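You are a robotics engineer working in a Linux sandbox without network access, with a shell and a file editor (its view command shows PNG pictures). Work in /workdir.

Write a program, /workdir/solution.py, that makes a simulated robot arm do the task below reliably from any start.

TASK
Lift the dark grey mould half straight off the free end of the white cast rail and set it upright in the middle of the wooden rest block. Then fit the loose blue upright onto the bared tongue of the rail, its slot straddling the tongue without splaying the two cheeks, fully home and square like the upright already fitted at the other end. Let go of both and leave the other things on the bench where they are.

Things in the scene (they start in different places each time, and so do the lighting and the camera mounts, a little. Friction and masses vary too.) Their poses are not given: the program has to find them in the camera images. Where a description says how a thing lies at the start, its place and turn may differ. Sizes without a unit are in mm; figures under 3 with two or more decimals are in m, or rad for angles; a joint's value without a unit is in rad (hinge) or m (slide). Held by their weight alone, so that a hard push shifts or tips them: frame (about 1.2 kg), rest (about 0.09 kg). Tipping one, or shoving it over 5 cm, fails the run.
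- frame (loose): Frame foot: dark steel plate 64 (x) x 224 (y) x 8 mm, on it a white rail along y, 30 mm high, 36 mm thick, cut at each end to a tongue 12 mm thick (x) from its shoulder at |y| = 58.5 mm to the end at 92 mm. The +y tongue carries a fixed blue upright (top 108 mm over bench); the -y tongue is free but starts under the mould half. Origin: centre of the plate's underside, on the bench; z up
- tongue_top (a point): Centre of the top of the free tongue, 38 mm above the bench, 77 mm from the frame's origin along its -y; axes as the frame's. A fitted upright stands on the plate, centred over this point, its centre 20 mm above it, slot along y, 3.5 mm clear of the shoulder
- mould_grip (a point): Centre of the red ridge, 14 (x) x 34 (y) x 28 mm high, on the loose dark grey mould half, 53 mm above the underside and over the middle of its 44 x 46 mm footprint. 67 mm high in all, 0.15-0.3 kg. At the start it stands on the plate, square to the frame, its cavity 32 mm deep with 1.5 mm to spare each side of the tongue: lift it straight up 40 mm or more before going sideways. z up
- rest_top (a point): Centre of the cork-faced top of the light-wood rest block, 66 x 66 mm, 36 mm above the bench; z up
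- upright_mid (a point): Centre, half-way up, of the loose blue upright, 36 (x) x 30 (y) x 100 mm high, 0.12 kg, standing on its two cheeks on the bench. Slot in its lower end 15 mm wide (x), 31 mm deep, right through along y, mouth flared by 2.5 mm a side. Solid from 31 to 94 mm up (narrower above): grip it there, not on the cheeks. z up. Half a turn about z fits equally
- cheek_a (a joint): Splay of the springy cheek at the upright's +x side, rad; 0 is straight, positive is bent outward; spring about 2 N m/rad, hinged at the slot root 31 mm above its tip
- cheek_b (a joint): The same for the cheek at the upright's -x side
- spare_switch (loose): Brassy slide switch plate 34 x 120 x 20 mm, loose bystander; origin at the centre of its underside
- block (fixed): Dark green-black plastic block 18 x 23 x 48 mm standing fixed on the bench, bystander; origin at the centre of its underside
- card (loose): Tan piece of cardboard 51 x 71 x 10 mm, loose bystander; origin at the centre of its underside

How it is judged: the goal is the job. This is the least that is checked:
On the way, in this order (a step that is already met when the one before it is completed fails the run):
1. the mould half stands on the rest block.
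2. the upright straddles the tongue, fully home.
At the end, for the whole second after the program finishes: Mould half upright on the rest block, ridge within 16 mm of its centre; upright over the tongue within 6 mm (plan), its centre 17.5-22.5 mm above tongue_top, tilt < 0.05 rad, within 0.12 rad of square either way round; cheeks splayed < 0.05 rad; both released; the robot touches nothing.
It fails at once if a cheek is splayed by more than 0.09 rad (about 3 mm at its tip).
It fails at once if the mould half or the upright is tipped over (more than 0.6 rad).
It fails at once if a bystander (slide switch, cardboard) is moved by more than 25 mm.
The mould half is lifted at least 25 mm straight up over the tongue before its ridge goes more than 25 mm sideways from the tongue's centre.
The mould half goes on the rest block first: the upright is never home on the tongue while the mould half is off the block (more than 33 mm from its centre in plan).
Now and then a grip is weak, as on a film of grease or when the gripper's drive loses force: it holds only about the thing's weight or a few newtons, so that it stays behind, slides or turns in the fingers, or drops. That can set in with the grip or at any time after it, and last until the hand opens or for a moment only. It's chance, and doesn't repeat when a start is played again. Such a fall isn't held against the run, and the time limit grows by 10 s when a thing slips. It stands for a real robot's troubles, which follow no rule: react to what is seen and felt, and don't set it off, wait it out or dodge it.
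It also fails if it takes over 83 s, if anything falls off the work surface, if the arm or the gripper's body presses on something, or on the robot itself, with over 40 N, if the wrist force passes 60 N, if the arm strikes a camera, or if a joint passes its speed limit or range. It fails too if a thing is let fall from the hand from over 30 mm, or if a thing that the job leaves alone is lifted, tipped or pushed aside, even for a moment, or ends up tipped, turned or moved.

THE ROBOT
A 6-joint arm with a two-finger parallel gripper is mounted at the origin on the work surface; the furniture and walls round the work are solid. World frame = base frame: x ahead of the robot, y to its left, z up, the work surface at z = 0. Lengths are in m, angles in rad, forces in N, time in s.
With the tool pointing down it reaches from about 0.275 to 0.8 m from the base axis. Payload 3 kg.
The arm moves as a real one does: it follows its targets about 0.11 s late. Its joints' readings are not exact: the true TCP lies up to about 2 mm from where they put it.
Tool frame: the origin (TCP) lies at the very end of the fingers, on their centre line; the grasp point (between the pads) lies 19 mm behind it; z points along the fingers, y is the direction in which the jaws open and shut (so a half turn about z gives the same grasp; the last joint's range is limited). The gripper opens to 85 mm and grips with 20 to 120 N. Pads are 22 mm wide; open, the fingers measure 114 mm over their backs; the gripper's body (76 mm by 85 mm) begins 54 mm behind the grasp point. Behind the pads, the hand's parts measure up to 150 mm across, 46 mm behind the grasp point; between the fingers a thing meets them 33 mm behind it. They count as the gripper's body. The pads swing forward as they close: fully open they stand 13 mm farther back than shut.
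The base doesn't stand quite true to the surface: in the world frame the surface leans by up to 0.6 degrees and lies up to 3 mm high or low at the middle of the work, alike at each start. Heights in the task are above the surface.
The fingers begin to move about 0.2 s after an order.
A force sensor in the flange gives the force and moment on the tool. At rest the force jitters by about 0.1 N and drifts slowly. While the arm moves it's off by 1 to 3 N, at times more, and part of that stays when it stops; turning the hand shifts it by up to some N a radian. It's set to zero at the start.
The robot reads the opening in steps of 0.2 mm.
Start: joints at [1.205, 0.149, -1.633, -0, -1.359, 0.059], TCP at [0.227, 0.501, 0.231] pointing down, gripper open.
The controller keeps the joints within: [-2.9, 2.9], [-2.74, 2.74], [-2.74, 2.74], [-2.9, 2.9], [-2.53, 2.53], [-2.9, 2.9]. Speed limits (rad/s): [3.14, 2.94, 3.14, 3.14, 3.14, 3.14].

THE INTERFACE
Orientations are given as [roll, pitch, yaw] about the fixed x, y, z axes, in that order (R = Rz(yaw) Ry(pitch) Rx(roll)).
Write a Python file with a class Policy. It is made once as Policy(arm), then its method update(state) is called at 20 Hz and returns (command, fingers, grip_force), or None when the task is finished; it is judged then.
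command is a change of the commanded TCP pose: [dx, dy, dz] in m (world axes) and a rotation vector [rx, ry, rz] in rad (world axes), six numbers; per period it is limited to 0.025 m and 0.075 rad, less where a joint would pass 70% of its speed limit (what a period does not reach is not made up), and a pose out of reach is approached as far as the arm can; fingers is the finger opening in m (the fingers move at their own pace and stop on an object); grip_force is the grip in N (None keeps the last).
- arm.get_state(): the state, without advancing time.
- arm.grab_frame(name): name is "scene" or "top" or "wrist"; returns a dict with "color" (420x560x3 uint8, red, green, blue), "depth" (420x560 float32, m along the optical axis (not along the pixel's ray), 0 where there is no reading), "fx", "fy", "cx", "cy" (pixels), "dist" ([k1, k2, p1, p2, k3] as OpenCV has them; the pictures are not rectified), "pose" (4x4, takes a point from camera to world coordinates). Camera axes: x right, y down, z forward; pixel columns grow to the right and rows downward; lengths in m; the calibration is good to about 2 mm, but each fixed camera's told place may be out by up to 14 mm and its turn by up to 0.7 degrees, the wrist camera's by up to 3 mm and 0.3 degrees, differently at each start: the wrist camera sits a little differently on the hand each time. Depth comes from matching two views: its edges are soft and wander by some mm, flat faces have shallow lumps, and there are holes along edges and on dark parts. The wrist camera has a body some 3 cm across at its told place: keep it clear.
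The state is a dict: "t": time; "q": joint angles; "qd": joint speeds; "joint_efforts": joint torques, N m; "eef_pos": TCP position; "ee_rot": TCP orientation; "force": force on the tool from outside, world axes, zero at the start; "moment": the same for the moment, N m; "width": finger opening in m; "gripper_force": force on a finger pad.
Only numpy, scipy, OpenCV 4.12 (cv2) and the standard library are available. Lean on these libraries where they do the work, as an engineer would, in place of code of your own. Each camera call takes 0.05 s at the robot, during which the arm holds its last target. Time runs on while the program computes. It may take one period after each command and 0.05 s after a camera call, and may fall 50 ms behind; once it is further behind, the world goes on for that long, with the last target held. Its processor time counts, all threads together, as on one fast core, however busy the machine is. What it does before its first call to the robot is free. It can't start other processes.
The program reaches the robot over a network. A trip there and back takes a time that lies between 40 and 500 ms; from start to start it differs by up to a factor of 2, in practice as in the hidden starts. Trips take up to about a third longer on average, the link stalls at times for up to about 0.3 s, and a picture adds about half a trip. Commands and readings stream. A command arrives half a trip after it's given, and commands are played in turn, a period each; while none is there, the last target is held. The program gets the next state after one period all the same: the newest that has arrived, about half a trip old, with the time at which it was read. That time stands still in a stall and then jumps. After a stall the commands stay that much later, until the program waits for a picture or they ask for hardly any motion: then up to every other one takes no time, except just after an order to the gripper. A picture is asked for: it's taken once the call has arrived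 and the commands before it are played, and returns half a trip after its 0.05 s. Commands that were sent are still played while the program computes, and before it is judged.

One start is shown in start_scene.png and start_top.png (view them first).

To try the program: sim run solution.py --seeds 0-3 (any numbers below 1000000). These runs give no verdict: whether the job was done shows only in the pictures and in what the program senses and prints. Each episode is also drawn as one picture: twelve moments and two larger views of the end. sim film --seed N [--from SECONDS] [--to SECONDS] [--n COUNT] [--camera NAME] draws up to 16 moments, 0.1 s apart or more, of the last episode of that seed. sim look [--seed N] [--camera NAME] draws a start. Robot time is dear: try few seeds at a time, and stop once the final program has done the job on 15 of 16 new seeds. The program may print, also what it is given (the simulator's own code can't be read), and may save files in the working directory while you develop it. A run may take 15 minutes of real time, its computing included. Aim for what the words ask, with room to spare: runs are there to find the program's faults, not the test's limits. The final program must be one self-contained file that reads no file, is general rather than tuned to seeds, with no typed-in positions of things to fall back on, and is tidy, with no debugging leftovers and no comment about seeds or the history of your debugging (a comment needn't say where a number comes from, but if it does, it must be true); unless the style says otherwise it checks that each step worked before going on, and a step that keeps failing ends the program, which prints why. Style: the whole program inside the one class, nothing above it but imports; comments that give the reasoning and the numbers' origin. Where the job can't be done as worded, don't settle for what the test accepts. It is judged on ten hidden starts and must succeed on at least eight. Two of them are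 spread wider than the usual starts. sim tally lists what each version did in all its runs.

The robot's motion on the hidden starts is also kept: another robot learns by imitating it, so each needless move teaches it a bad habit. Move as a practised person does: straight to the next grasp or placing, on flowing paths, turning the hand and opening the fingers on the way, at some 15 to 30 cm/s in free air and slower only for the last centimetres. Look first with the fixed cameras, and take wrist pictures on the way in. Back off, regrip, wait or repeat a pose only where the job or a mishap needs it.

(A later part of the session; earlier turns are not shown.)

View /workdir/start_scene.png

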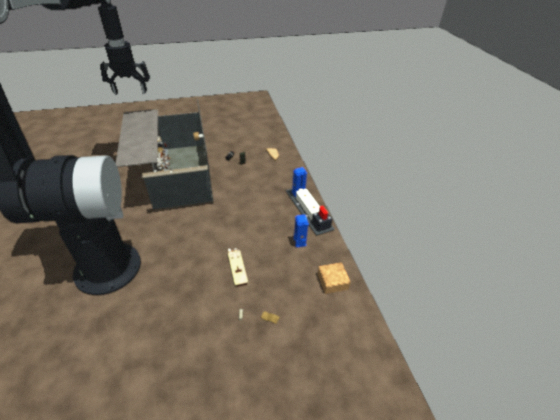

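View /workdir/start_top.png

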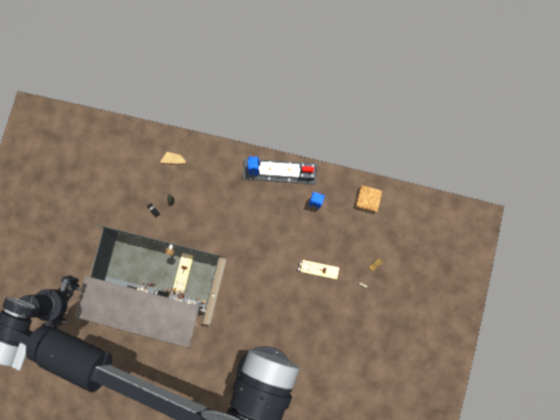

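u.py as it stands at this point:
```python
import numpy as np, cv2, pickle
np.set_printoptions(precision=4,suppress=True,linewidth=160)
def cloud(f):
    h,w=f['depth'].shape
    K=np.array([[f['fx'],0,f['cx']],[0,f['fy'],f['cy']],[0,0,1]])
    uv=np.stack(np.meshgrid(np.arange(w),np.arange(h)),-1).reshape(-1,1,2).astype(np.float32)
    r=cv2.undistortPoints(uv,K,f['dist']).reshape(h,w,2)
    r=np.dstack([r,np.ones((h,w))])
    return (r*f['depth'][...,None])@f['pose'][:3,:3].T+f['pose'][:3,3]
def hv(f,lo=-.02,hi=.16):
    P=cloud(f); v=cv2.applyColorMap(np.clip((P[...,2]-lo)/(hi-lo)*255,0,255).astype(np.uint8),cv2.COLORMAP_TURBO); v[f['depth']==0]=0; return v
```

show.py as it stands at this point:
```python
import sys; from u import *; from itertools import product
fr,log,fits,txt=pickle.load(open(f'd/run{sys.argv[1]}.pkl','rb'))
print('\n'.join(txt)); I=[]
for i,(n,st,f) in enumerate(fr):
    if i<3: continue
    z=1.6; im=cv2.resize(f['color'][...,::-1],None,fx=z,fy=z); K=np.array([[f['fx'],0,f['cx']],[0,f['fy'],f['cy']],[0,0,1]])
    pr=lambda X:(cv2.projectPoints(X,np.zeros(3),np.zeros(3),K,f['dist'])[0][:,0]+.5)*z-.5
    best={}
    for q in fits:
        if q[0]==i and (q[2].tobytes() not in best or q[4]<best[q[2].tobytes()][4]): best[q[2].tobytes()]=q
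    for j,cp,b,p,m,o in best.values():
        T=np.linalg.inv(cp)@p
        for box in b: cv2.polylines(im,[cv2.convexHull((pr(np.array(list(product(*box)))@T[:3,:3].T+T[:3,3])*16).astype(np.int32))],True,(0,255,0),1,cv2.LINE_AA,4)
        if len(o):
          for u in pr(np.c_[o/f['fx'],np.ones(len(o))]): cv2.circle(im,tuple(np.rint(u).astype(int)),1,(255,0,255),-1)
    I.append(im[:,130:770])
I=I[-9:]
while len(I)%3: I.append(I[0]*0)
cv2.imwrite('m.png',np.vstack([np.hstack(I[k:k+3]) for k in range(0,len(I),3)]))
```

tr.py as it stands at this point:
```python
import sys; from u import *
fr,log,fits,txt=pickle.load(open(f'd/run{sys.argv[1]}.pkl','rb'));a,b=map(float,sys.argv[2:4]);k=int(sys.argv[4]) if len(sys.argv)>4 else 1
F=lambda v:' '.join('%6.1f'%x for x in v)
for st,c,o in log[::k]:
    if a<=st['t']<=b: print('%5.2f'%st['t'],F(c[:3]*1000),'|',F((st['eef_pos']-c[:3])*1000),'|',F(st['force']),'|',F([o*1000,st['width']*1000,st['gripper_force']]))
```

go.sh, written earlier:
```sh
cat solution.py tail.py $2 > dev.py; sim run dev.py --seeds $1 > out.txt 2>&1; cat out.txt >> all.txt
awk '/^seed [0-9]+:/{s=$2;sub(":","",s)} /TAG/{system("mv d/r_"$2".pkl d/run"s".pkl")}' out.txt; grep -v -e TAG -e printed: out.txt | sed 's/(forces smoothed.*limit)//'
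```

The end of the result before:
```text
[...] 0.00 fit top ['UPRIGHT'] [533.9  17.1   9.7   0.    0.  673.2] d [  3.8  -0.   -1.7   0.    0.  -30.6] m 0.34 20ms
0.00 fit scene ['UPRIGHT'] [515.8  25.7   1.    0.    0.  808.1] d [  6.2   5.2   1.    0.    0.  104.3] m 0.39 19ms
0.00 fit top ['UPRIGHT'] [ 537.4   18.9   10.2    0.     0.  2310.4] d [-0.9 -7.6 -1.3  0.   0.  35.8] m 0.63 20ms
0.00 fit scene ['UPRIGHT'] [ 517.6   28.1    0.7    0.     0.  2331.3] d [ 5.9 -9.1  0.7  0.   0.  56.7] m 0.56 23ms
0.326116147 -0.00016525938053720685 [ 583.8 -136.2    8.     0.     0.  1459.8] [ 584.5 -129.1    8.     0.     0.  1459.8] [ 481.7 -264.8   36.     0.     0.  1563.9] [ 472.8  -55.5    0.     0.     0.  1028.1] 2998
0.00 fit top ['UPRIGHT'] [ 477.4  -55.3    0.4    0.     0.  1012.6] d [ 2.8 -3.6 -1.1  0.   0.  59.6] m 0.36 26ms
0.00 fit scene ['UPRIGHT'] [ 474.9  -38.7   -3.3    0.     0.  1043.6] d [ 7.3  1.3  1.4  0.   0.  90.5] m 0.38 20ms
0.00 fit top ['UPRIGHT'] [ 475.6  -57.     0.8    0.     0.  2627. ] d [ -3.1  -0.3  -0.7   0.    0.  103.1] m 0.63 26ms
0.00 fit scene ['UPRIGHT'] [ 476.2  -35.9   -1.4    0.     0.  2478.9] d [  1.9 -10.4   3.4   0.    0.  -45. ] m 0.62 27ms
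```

```bash
cd /workdir; python3 -c "
from u import *
f=pickle.load(open('d/s0.pkl','rb'))['top'];K=np.array([[f['fx'],0,f['cx']],[0,f['fy'],f['cy']],[0,0,1]])
x,y=cv2.initInverseRectificationMap(K,f['dist'],None,np.eye(3),(560,420),cv2.CV_32FC1);print(x[10,10],y[10,10],cv2.undistortPoints(np.float32([[[10,10]]]),K,f['dist']))"
bash go.sh 0; python3 show.py 0; python3 tr.py 0 4 40 2
```

View /workdir/m.png

```text
-0.51241285 -0.3811118 [[[-0.5124 -0.3811]]]
seed 0: ran (20.26 s, 0.28 s of it while the program computed)
  peaks : {'wrist_N': 13.56, 'joint_speed': 0.44}
    7.25 in hand mould half [ -1.6  -0.1 -46.   -0.   14.4  -0. ]
    8.88 in place mould half True [   0.9   -0.8    0.     0.     0.  -111.3]
    15.45 in hand upright [  0.2  -0.7 -64.4  -4.3  11.4   4.6]
    18.67 in place upright True [  0.6   0.4   0.2   8.5   8.8 -14.9]
    Done.
seed 0 drawn, picture: /workdir/pics/film_6_0.png
1 run
0.00 fit top ['UPRIGHT'] [ 525.5   88.9   10.6    0.     0.  1331.2] d [  3.4  -5.9   1.4   0.    0.  -33.5] m 0.79 31ms
0.00 fit scene ['UPRIGHT'] [ 509.9   83.3   15.2    0.     0.  1139.1] d [   2.3    0.9    0.8    0.     0.  -225.6] m 0.57 28ms
0.00 fit top ['UPRIGHT'] [ 521.6   90.4   10.     0.     0.  2884.6] d [ -1.8  -4.2   0.7   0.    0.  -50.9] m 0.41 16ms
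0.00 fit scene ['UPRIGHT'] [ 511.5   86.2   14.5    0.     0.  2767.4] d [  -0.1   -5.5    0.1    0.     0.  -168.1] m 0.38 24ms
3.66 fit wrist ['RIDGE'] [ 557.8 -114.6    7.6    0.     0.  1166. ] d [ -2.8   0.2  -0.7   0.    0.  -15.7] m 0.43 8ms
3.66 fit wrist ['RAIL'] [ 559.9 -108.5    7.8    0.    -4.7 1177.6] d [ 1.7  0.4  0.3 -0.  -4.7 -4.2] m 0.86 12ms
7.25 fit wrist ['RIDGE'] [ 487.3 -390.7   63.3    1.5   12.4 1163.6] d [-1.6 -0.1 -0.9 -0.  14.4 -0. ] m 0.83 12ms
7.25 in hand mould half [ -1.6  -0.1 -46.   -0.   14.4  -0. ]
7.25 fit wrist ['REST'] [ 486.8 -394.6   34.8    0.     0.  1264.8] d [  -4.4    1.1   -0.7    0.     0.  -118.6] m 0.65 16ms
8.88 fit wrist ['RIDGE'] [ 487.8 -394.    34.8    0.     0.  1153.5] d [ -3.9   0.3  -0.6   0.    0.  -12.5] m 0.63 12ms
8.88 in place mould half True [   0.9   -0.8    0.     0.     0.  -111.3]
11.82 fit wrist ['UPRIGHT'] [ 510.5   91.4    0.3   13.5    6.7 -273.6] d [-4.5  1.6 -0.4 13.5  6.7 42. ] m 0.42 28ms
15.45 fit wrist ['UPRIGHT'] [ 559.4 -103.9   73.4   -4.9   11.8 1184.7] d [ 0.2 -0.7 -0.8 -4.3 11.4  4.6] m 0.54 32ms
15.45 in hand upright [  0.2  -0.7 -64.4  -4.3  11.4   4.6]
15.45 fit wrist ['RAIL'] [ 556.7 -106.5    7.5    0.    -7.6 1152.5] d [  0.7   3.7  -0.4  -0.   -7.6 -25.1] m 0.82 44ms
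18.67 fit wrist ['RAIL'] [ 556.6 -107.     7.7    0.    -7.  1154.5] d [-0.6 -0.1  0.2  0.  -7.   2.1] m 0.92 16ms
18.67 fit wrist ['UPRIGHT'] [ 556.5 -106.3    7.9    8.5    8.8 1139.7] d [ -4.2   0.9  -0.4   8.5   8.8 -12.8] m 0.50 20ms
18.67 in place upright True [  0.6   0.4   0.2   8.5   8.8 -14.9]
 4.00  560.4 -113.4  102.6 |    1.5    1.1   13.3 |   -1.5    0.8   -0.1 |   42.0   42.0    0.0
 4.11  558.8 -114.1   89.3 |    4.1    1.7   25.5 |   -0.8    0.4    0.2 |   42.0   42.0    0.0
 4.21  558.1 -114.4   79.6 |    7.4    1.2   30.9 |    0.6    0.5    0.8 |   42.0   42.0    0.0
 4.31  557.8 -114.6   70.2 |    5.5    0.4   27.7 |   -0.3    0.0   -1.1 |   42.0   42.0    0.0
 4.40  557.8 -114.6   60.7 |    2.1    0.1   24.7 |   -1.2    0.3   -0.7 |   42.0   42.0    0.0
 4.50  557.8 -114.6   54.4 |    0.7   -0.1   20.6 |   -0.4   -0.2   -0.1 |   42.0   42.0    0.0
 4.60  557.8 -114.6   53.6 |    0.7   -0.2   12.0 |   -0.3    0.5    0.0 |    0.0   42.0    0.0
 4.71  557.8 -114.6   53.6 |    0.2    0.3    3.4 |   -0.2    0.1    0.4 |    0.0   42.0    0.0
 4.81  557.8 -114.6   53.6 |   -0.2    0.4    0.3 |   -0.9   -0.0   -0.6 |    0.0   42.0    0.0
 4.91  557.8 -114.6   53.6 |   -0.0    0.3    0.2 |   -0.3   -0.0   -0.6 |    0.0   40.5    0.0
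 5.00  557.8 -114.6   53.6 |    0.1    0.3    0.2 |   -0.9    0.2   -0.5 |    0.0   27.5    0.0
 5.11  557.8 -114.6   53.6 |    0.2    0.3    0.3 |    1.6   -1.1    1.1 |    0.0   13.0   40.8
 5.21  557.8 -114.6   54.4 |    0.2    0.3   -0.6 |   -1.2    0.1    7.7 |    0.0   13.0   42.0
 5.29  557.8 -114.6   61.3 |    0.2    0.3   -7.5 |   -1.3    0.0    8.0 |    0.0   13.0   42.0
 5.41  557.8 -114.6   71.3 |    0.2    0.3  -17.5 |   -1.2    0.1    7.9 |    0.0   13.0   42.0
 5.51  557.8 -114.6   81.2 |   -0.2    0.4  -27.1 |   -0.7   -0.3   -4.6 |    0.0   13.0   40.5
 5.60  557.8 -114.6   91.2 |   -3.5    0.9  -32.3 |   -0.3    0.4   -3.6 |    0.0   13.0   40.5
 5.71  557.7 -115.1  101.1 |   -4.1    1.4  -29.9 |    0.3   -0.5   -2.9 |    0.0   13.0   40.5
 5.81  556.7 -119.1  110.0 |   -0.7    5.1  -25.4 |   -0.4    1.3   -3.3 |    0.0   13.0   40.5
 5.90  553.8 -130.4  115.2 |    3.4   16.3  -19.8 |   -0.9   -0.7   -2.3 |    0.0   13.0   40.5
 6.00  549.0 -149.9  115.3 |    8.2   33.6   -9.7 |    0.6    1.9   -3.0 |    0.0   13.0   40.5
 6.11  542.5 -175.6  115.1 |   12.9   51.0   -1.4 |   -0.2    1.8   -2.1 |    0.0   13.0   40.5
 6.20  535.8 -202.6  114.9 |   16.4   63.6    1.2 |    0.4    1.3   -2.3 |    0.0   13.0   40.5
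 6.29  529.0 -229.6  114.7 |   18.0   70.4    1.9 |   -0.8    0.6   -2.4 |    0.0   13.0   40.5
 6.41  522.2 -256.6  114.5 |   17.8   66.7    4.8 |   -0.6    0.4   -2.7 |    0.0   13.0   40.5
 6.50  515.5 -283.7  114.2 |   18.9   68.6    6.8 |   -1.5    0.0   -3.0 |    0.0   13.0   40.5
 6.61  508.7 -310.7  114.0 |   18.3   66.2    7.1 |   -0.8    0.7   -3.4 |    0.0   13.0   40.5
 6.71  501.9 -337.7  113.8 |   18.2   66.1    7.0 |    0.5    0.7   -2.3 |    0.0   13.0   40.5
 6.81  496.0 -361.2  113.6 |   17.3   62.5    7.1 |   -0.1   -0.1   -3.1 |    0.0   13.0   40.5
 6.90  491.8 -378.0  112.7 |   15.3   54.4    8.0 |   -0.9   -0.2   -0.5 |    0.0   13.0   40.5
 7.01  489.5 -387.4  108.9 |   10.6   36.2   11.6 |   -0.4   -0.7   -2.8 |    0.0   13.0   40.5
 7.09  488.7 -390.5  107.6 |    6.9   22.0   12.5 |   -1.4    0.4   -2.0 |    0.0   13.0   40.5
 7.21  488.7 -390.5  107.6 |    2.4    6.5    8.1 |   -0.6   -0.2   -2.9 |    0.0   13.0   40.5
 7.49  488.1 -391.7  104.7 |   -0.3    2.2    3.8 |   -0.0    0.2   -2.7 |    0.0   13.0   40.5
 7.58  487.1 -393.6   96.4 |    0.9    4.0   12.4 |    0.5    0.5   -2.9 |    0.0   13.0   40.5
 7.69  487.0 -393.7   91.1 |    1.0    2.7   15.9 |   -0.0    0.9   -1.8 |    0.0   13.0   40.5
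 7.79  487.0 -393.7   87.2 |    1.0    0.9   13.4 |   -0.3    0.9   -2.6 |    0.0   13.0   40.5
 7.88  487.0 -393.7   83.3 |    1.1   -0.5   12.0 |   -0.2    0.6   -2.6 |    0.0   13.0   40.5
 7.98  487.0 -393.7   82.0 |    2.1   -1.7    9.6 |   -0.8   -0.1   -2.5 |    0.0   13.0   40.5
 8.09  487.0 -393.7   81.2 |    2.3   -1.7    6.5 |   -0.1    1.0   -2.1 |    0.0   13.0   40.5
 8.19  487.0 -393.7   80.5 |    1.1   -0.7    3.7 |   -0.3    0.2   -2.5 |    0.0   13.0   40.5
 8.29  487.0 -393.7   79.7 |    0.6   -0.3    3.0 |   -0.8   -0.0   -2.1 |    0.0   13.0   40.5
 8.38  487.0 -393.7   78.9 |    0.5   -0.2    3.1 |   -0.7   -0.4   -2.3 |    0.0   13.0   40.5
 8.48  487.0 -393.7   78.5 |    0.5   -0.1    2.7 |   -0.3    1.3    4.6 |   42.0   13.0   41.4
 8.59  487.0 -393.7   78.5 |    0.5   -0.1    2.6 |   -0.4    2.7    9.7 |   42.0   13.0   42.2
 8.68  487.0 -393.7   78.5 |    0.6   -0.2    2.6 |   -2.0    3.2   12.8 |   42.0   13.0   42.6
 8.77  487.0 -393.7   78.5 |    0.6   -0.2    2.6 |   -2.1    3.4   13.1 |   42.0   13.0   42.7
 8.88  487.0 -393.7   79.4 |    0.7   -0.3    0.6 |   -0.5    0.4    0.1 |   60.0   26.4    0.0
 9.17  487.0 -393.7   86.3 |    0.2    0.0   -7.3 |   -1.1   -0.5    0.2 |   60.0   42.0    0.0
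 9.27  487.0 -393.7  100.2 |    0.2    0.0  -21.1 |   -0.8   -0.4    0.3 |   60.0   42.0    0.0
 9.38  487.1 -391.9  117.8 |   -0.7   -1.2  -38.7 |   -0.2   -0.3   -1.0 |   60.0   44.5    0.0
 9.45  487.7 -381.8  126.6 |   -4.3   -9.0  -43.4 |   -0.6    0.4   -1.5 |   60.0   55.2    0.0
 9.56  488.7 -363.8  127.6 |   -5.1  -27.1  -25.5 |   -0.5    0.2   -0.3 |   60.0   60.1    0.0
 9.67  490.1 -340.8  128.3 |   -4.4  -51.5   -9.8 |   -1.2   -1.7    0.5 |   60.0   60.1    0.0
 9.78  491.4 -317.2  128.9 |   -3.1  -68.7    0.3 |    0.3   -1.8    0.3 |   60.0   60.1    0.0
 9.87  492.8 -293.5  129.5 |   -4.3  -76.1    2.1 |   -0.4   -1.1   -0.9 |   60.0   60.1    0.0
 9.97  494.1 -269.9  130.1 |   -5.5  -74.5    1.6 |   -0.9   -0.0   -0.4 |   60.0   60.1    0.0
10.07  495.5 -246.3  130.8 |   -5.0  -74.3    1.7 |    0.6    0.7   -0.7 |   60.0   60.1    0.0
10.17  496.8 -222.6  131.4 |   -4.7  -76.0    1.8 |    0.9    0.3   -1.3 |   60.0   60.1    0.0
10.27  498.2 -199.0  132.0 |   -4.4  -75.6    1.8 |    0.9   -1.4   -1.0 |   60.0   60.1    0.0
10.36  499.5 -175.3  132.7 |   -4.2  -77.3    1.8 |    1.9   -2.1    0.1 |   60.0   60.1    0.0
10.47  500.9 -151.7  133.3 |   -3.7  -74.9    1.8 |    3.1   -0.6   -0.1 |   60.0   60.1    0.0
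10.57  502.2 -128.0  133.9 |   -3.4  -74.4    1.8 |    2.7   -2.4    0.0 |   60.0   60.1    0.0
10.67  503.6 -104.4  134.5 |   -3.3  -74.3    1.8 |    3.5   -2.1    1.1 |   60.0   60.1    0.0
10.78  504.9  -80.7  135.2 |   -3.0  -72.4    2.0 |    1.9   -2.8    0.6 |   60.0   60.1    0.0
10.87  506.3  -57.1  135.8 |   -3.0  -74.3    1.9 |    2.1   -3.3   -0.3 |   60.0   60.1    0.0
10.97  507.6  -33.5  136.4 |   -2.8  -74.3    2.0 |    3.9   -2.6   -0.5 |   60.0   60.1    0.0
11.06  509.0   -9.8  137.1 |   -2.6  -76.2    2.0 |    3.8   -3.0    0.3 |   60.0   60.1    0.0
11.17  510.3   13.8  137.7 |   -1.9  -74.2    2.1 |    2.4   -3.5   -0.8 |   60.0   60.1    0.0
11.28  511.7   37.5  138.3 |   -1.1  -72.1    2.2 |    2.8   -4.1   -0.2 |   60.0   60.1    0.0
11.36  512.8   58.1  138.9 |   -1.3  -72.9    1.7 |    3.6   -4.9   -0.3 |   60.0   60.1    0.0
11.47  513.7   72.8  139.2 |   -2.1  -60.1    1.4 |    4.1   -4.4   -2.7 |   60.0   60.1    0.0
11.57  514.2   81.6  139.5 |   -2.1  -47.6    2.9 |    3.7   -4.5   -0.9 |   60.0   60.1    0.0
11.67  514.4   84.5  139.6 |   -0.6  -30.0    4.2 |    4.0   -5.5   -0.3 |   60.0   60.1    0.0
11.77  514.4   84.5  139.6 |    0.2  -14.7    4.5 |    3.8   -5.0   -0.7 |   60.0   60.1    0.0
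12.04  513.9   85.3  136.6 |    1.1   -2.0    6.2 |    3.8   -5.9   -0.6 |   60.0   60.1    0.0
12.15  512.7   87.5  127.7 |    1.9   -3.7   13.6 |    4.6   -5.7   -0.3 |   60.0   60.1    0.0
12.24  511.3   89.9  114.7 |    2.8   -5.3   25.2 |    3.8   -5.1    0.3 |   60.0   60.1    0.0
12.34  510.7   90.9  105.0 |    5.0   -3.8   30.6 |    4.1   -5.0    1.6 |   60.0   60.1    0.0
12.44  510.5   91.4   95.4 |    4.2   -1.6   28.2 |    3.8   -4.0    0.3 |   60.0   60.1    0.0
12.54  510.5   91.4   85.9 |    1.2   -0.4   24.8 |    3.7   -4.9    0.1 |   60.0   60.1    0.0
12.65  510.5   91.4   76.3 |    0.4    0.3   23.2 |    4.3   -4.8    0.1 |   60.0   60.1    0.0
12.74  510.5   91.4   67.5 |    0.4    0.4   23.3 |    4.1   -4.8    0.5 |   60.0   60.1    0.0
12.82  510.5   91.4   64.3 |    0.3    0.4   18.5 |    4.3   -5.5    0.1 |   60.0   60.1    0.0
12.95  510.5   91.4   64.3 |    0.1    0.3    6.8 |    4.1   -5.9   -0.1 |    0.0   60.1    0.0
13.04  510.5   91.4   64.3 |   -0.3    0.2    1.3 |    4.3   -5.3   -0.3 |    0.0   60.1    0.0
13.13  510.5   91.4   64.3 |   -0.3    0.2    0.1 |    4.0   -4.8    0.4 |    0.0   60.1    0.0
13.25  510.5   91.4   64.3 |   -0.1    0.3    0.1 |    4.0   -5.0    0.2 |    0.0   51.7    0.0
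13.34  510.5   91.4   64.3 |   -0.1    0.3    0.1 |    3.5   -5.0    0.5 |    0.0   38.1    0.3
13.44  510.5   91.4   64.3 |   -0.1    0.3    0.1 |    3.6   -4.5    0.9 |    0.0   35.3   46.3
13.55  510.5   91.4   67.6 |   -0.1    0.3   -3.2 |    3.7   -4.6    1.0 |    0.0   35.3   46.3
13.64  510.5   91.4   77.8 |   -0.1    0.3  -13.3 |    3.8   -4.8    0.8 |    0.0   35.3   46.3
13.74  511.1   88.8   92.7 |   -0.7    3.0  -28.3 |    4.0   -4.7    0.9 |    0.0   35.3   46.3
13.84  513.3   80.0  101.2 |   -5.5   11.1  -33.3 |    3.8   -5.3   -2.3 |    0.0   35.3   46.1
13.94  516.7   66.4  106.1 |  -10.8   24.2  -25.7 |    1.7   -4.6   -2.5 |    0.0   35.3   46.1
14.04  520.4   51.2  111.7 |  -10.7   36.5  -16.7 |    3.5   -3.3   -0.6 |    0.0   35.3   46.1
14.14  524.1   36.1  117.2 |  -11.1   41.3  -15.0 |    4.0   -2.6   -2.0 |    0.0   35.3   46.1
14.24  527.9   21.0  122.7 |  -11.9   42.8  -15.9 |    3.8   -3.8   -1.9 |    0.0   35.3   46.1
14.34  531.6    5.9  128.2 |  -12.1   43.4  -16.3 |    3.6   -2.9   -1.7 |    0.0   35.3   46.1
14.44  535.4   -9.3  133.8 |  -11.9   43.5  -16.2 |    3.6   -2.0   -3.1 |    0.0   35.3   46.1
14.53  539.1  -24.5  138.2 |  -12.2   46.1  -15.5 |    3.2   -1.6   -1.2 |    0.0   35.3   46.1
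14.65  542.9  -39.9  139.3 |  -10.6   42.7   -7.9 |    2.8   -1.2   -2.2 |    0.0   35.3   46.1
14.74  546.7  -55.3  139.3 |  -10.2   44.3   -1.2 |    2.5   -1.5   -1.5 |    0.0   35.3   46.1
14.85  550.6  -70.8  139.3 |   -9.2   43.2    3.1 |    1.8   -0.7   -2.1 |    0.0   35.3   46.1
14.94  554.2  -85.6  139.3 |   -9.4   43.9    3.6 |    0.9   -0.7   -1.6 |    0.0   35.3   46.1
15.04  557.0  -97.0  139.2 |   -8.5   39.8    3.4 |   -0.1   -0.3   -1.6 |    0.0   35.3   46.1
15.14  558.9 -104.4  136.9 |   -6.4   32.0    5.8 |   -0.5    0.3   -1.8 |    0.0   35.3   46.1
15.25  559.8 -108.0  135.1 |   -3.7   21.5    7.5 |    0.3    0.3   -1.7 |    0.0   35.3   46.1
15.35  559.9 -108.5  134.8 |   -1.7   12.5    6.6 |    0.0   -0.5   -2.3 |    0.0   35.3   46.1
15.45  559.7 -108.4  134.0 |   -1.1    7.0    5.1 |   -0.2    1.0   -1.4 |    0.0   35.3   46.1
15.81  558.2 -107.9  127.7 |    0.7    0.6    8.4 |   -0.7    0.6   -1.8 |    0.0   35.3   46.1
15.90  556.5 -107.3  118.4 |    3.1   -0.8   17.2 |   -0.9    1.1   -1.6 |    0.0   35.3   46.1
16.01  556.0 -107.2  110.3 |    5.7   -2.3   23.8 |   -0.6    0.6    0.1 |    0.0   35.3   46.1
16.12  556.0 -107.2  106.3 |    5.3   -1.5   19.9 |   -0.2    0.3   -0.7 |    0.0   35.3   46.1
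16.22  556.0 -107.2  102.3 |    1.9   -0.6   13.0 |   -0.9    0.4   -1.2 |    0.0   35.3   46.1
16.32  556.0 -107.2   98.3 |    0.5   -0.3   10.2 |   -1.2    0.3   -1.2 |    0.0   35.3   46.1
16.40  556.0 -107.2   94.3 |    0.6   -0.2   10.8 |   -1.0   -0.2   -1.6 |    0.0   35.3   46.1
16.50  556.0 -107.2   90.3 |    0.6   -0.1   11.0 |    0.3    0.6   -1.6 |    0.0   35.3   46.1
16.61  556.0 -107.2   86.3 |    0.3   -0.0   10.9 |   -0.3    0.7   -1.7 |    0.0   35.3   46.1
16.71  556.0 -107.2   82.3 |    0.3    0.0   11.4 |   -0.6    1.0   -1.4 |    0.0   35.3   46.1
16.82  556.0 -107.2   78.3 |    0.3    0.1   11.0 |   -0.1    0.2   -1.6 |    0.0   35.3   46.1
16.92  556.0 -107.2   74.4 |    0.1    0.1   10.8 |    0.1   -0.2   -1.5 |    0.0   35.3   46.1
17.02  556.0 -107.2   73.2 |    0.1    0.1    8.0 |   -0.5    0.2   -0.8 |    0.0   35.3   46.1
17.10  556.0 -107.2   72.4 |    0.1    0.1    5.5 |    0.2    0.5   -1.1 |    0.0   35.3   46.1
17.21  556.0 -107.2   71.6 |   -0.0    0.1    2.9 |   -0.4    0.5   -2.0 |    0.0   35.3   46.1
17.31  556.0 -107.2   70.8 |   -0.1    0.1    2.5 |   -0.8   -0.1   -1.7 |    0.0   35.3   46.1
17.42  556.0 -107.2   70.0 |    0.2    0.1    2.7 |   -0.4   -0.6   -1.9 |    0.0   35.3   46.1
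17.52  556.0 -107.2   69.6 |    0.3    0.1    2.5 |   -0.6   -1.3    2.2 |   60.0   35.3   46.5
17.62  556.0 -107.2   69.6 |    0.7   -0.0    2.2 |   -1.4   -1.4    7.9 |   60.0   35.3   47.4
17.71  556.0 -107.2   69.6 |    0.9   -0.1    2.1 |   -2.2   -1.5   12.1 |   60.0   35.3   47.9
17.82  556.0 -107.2   69.6 |    0.9   -0.1    2.1 |   -2.6   -1.3   12.7 |   60.0   35.3   48.0
17.92  556.0 -107.2   70.4 |    0.5    0.0    0.3 |   -0.2    0.3   -0.3 |   60.0   47.4    0.0
18.01  556.0 -107.2   77.0 |    0.1    0.1   -7.0 |    0.0   -0.1    0.4 |   60.0   59.5    0.0
18.11  556.0 -107.2   90.3 |    0.0    0.1  -20.4 |    0.3    0.2    0.3 |   60.0   60.1    0.0
18.20  556.0 -107.2  109.7 |    0.0    0.1  -39.8 |    0.6    0.1    0.1 |   60.0   60.1    0.0
18.31  556.0 -107.2  126.3 |   -4.2    0.8  -52.7 |   -1.0   -0.6   -2.1 |   60.0   60.1    0.0
18.38  556.0 -107.2  136.3 |   -5.4    1.0  -53.3 |   -0.4    1.2   -0.6 |   60.0   60.1    0.0
18.52  556.0 -107.2  139.6 |   -2.4    0.7  -27.7 |   -0.7   -0.0    0.4 |   60.0   60.1    0.0
18.61  556.0 -107.2  139.6 |   -1.1    0.5  -15.7 |   -1.0    0.6   -1.1 |   60.0   60.1    0.0
```

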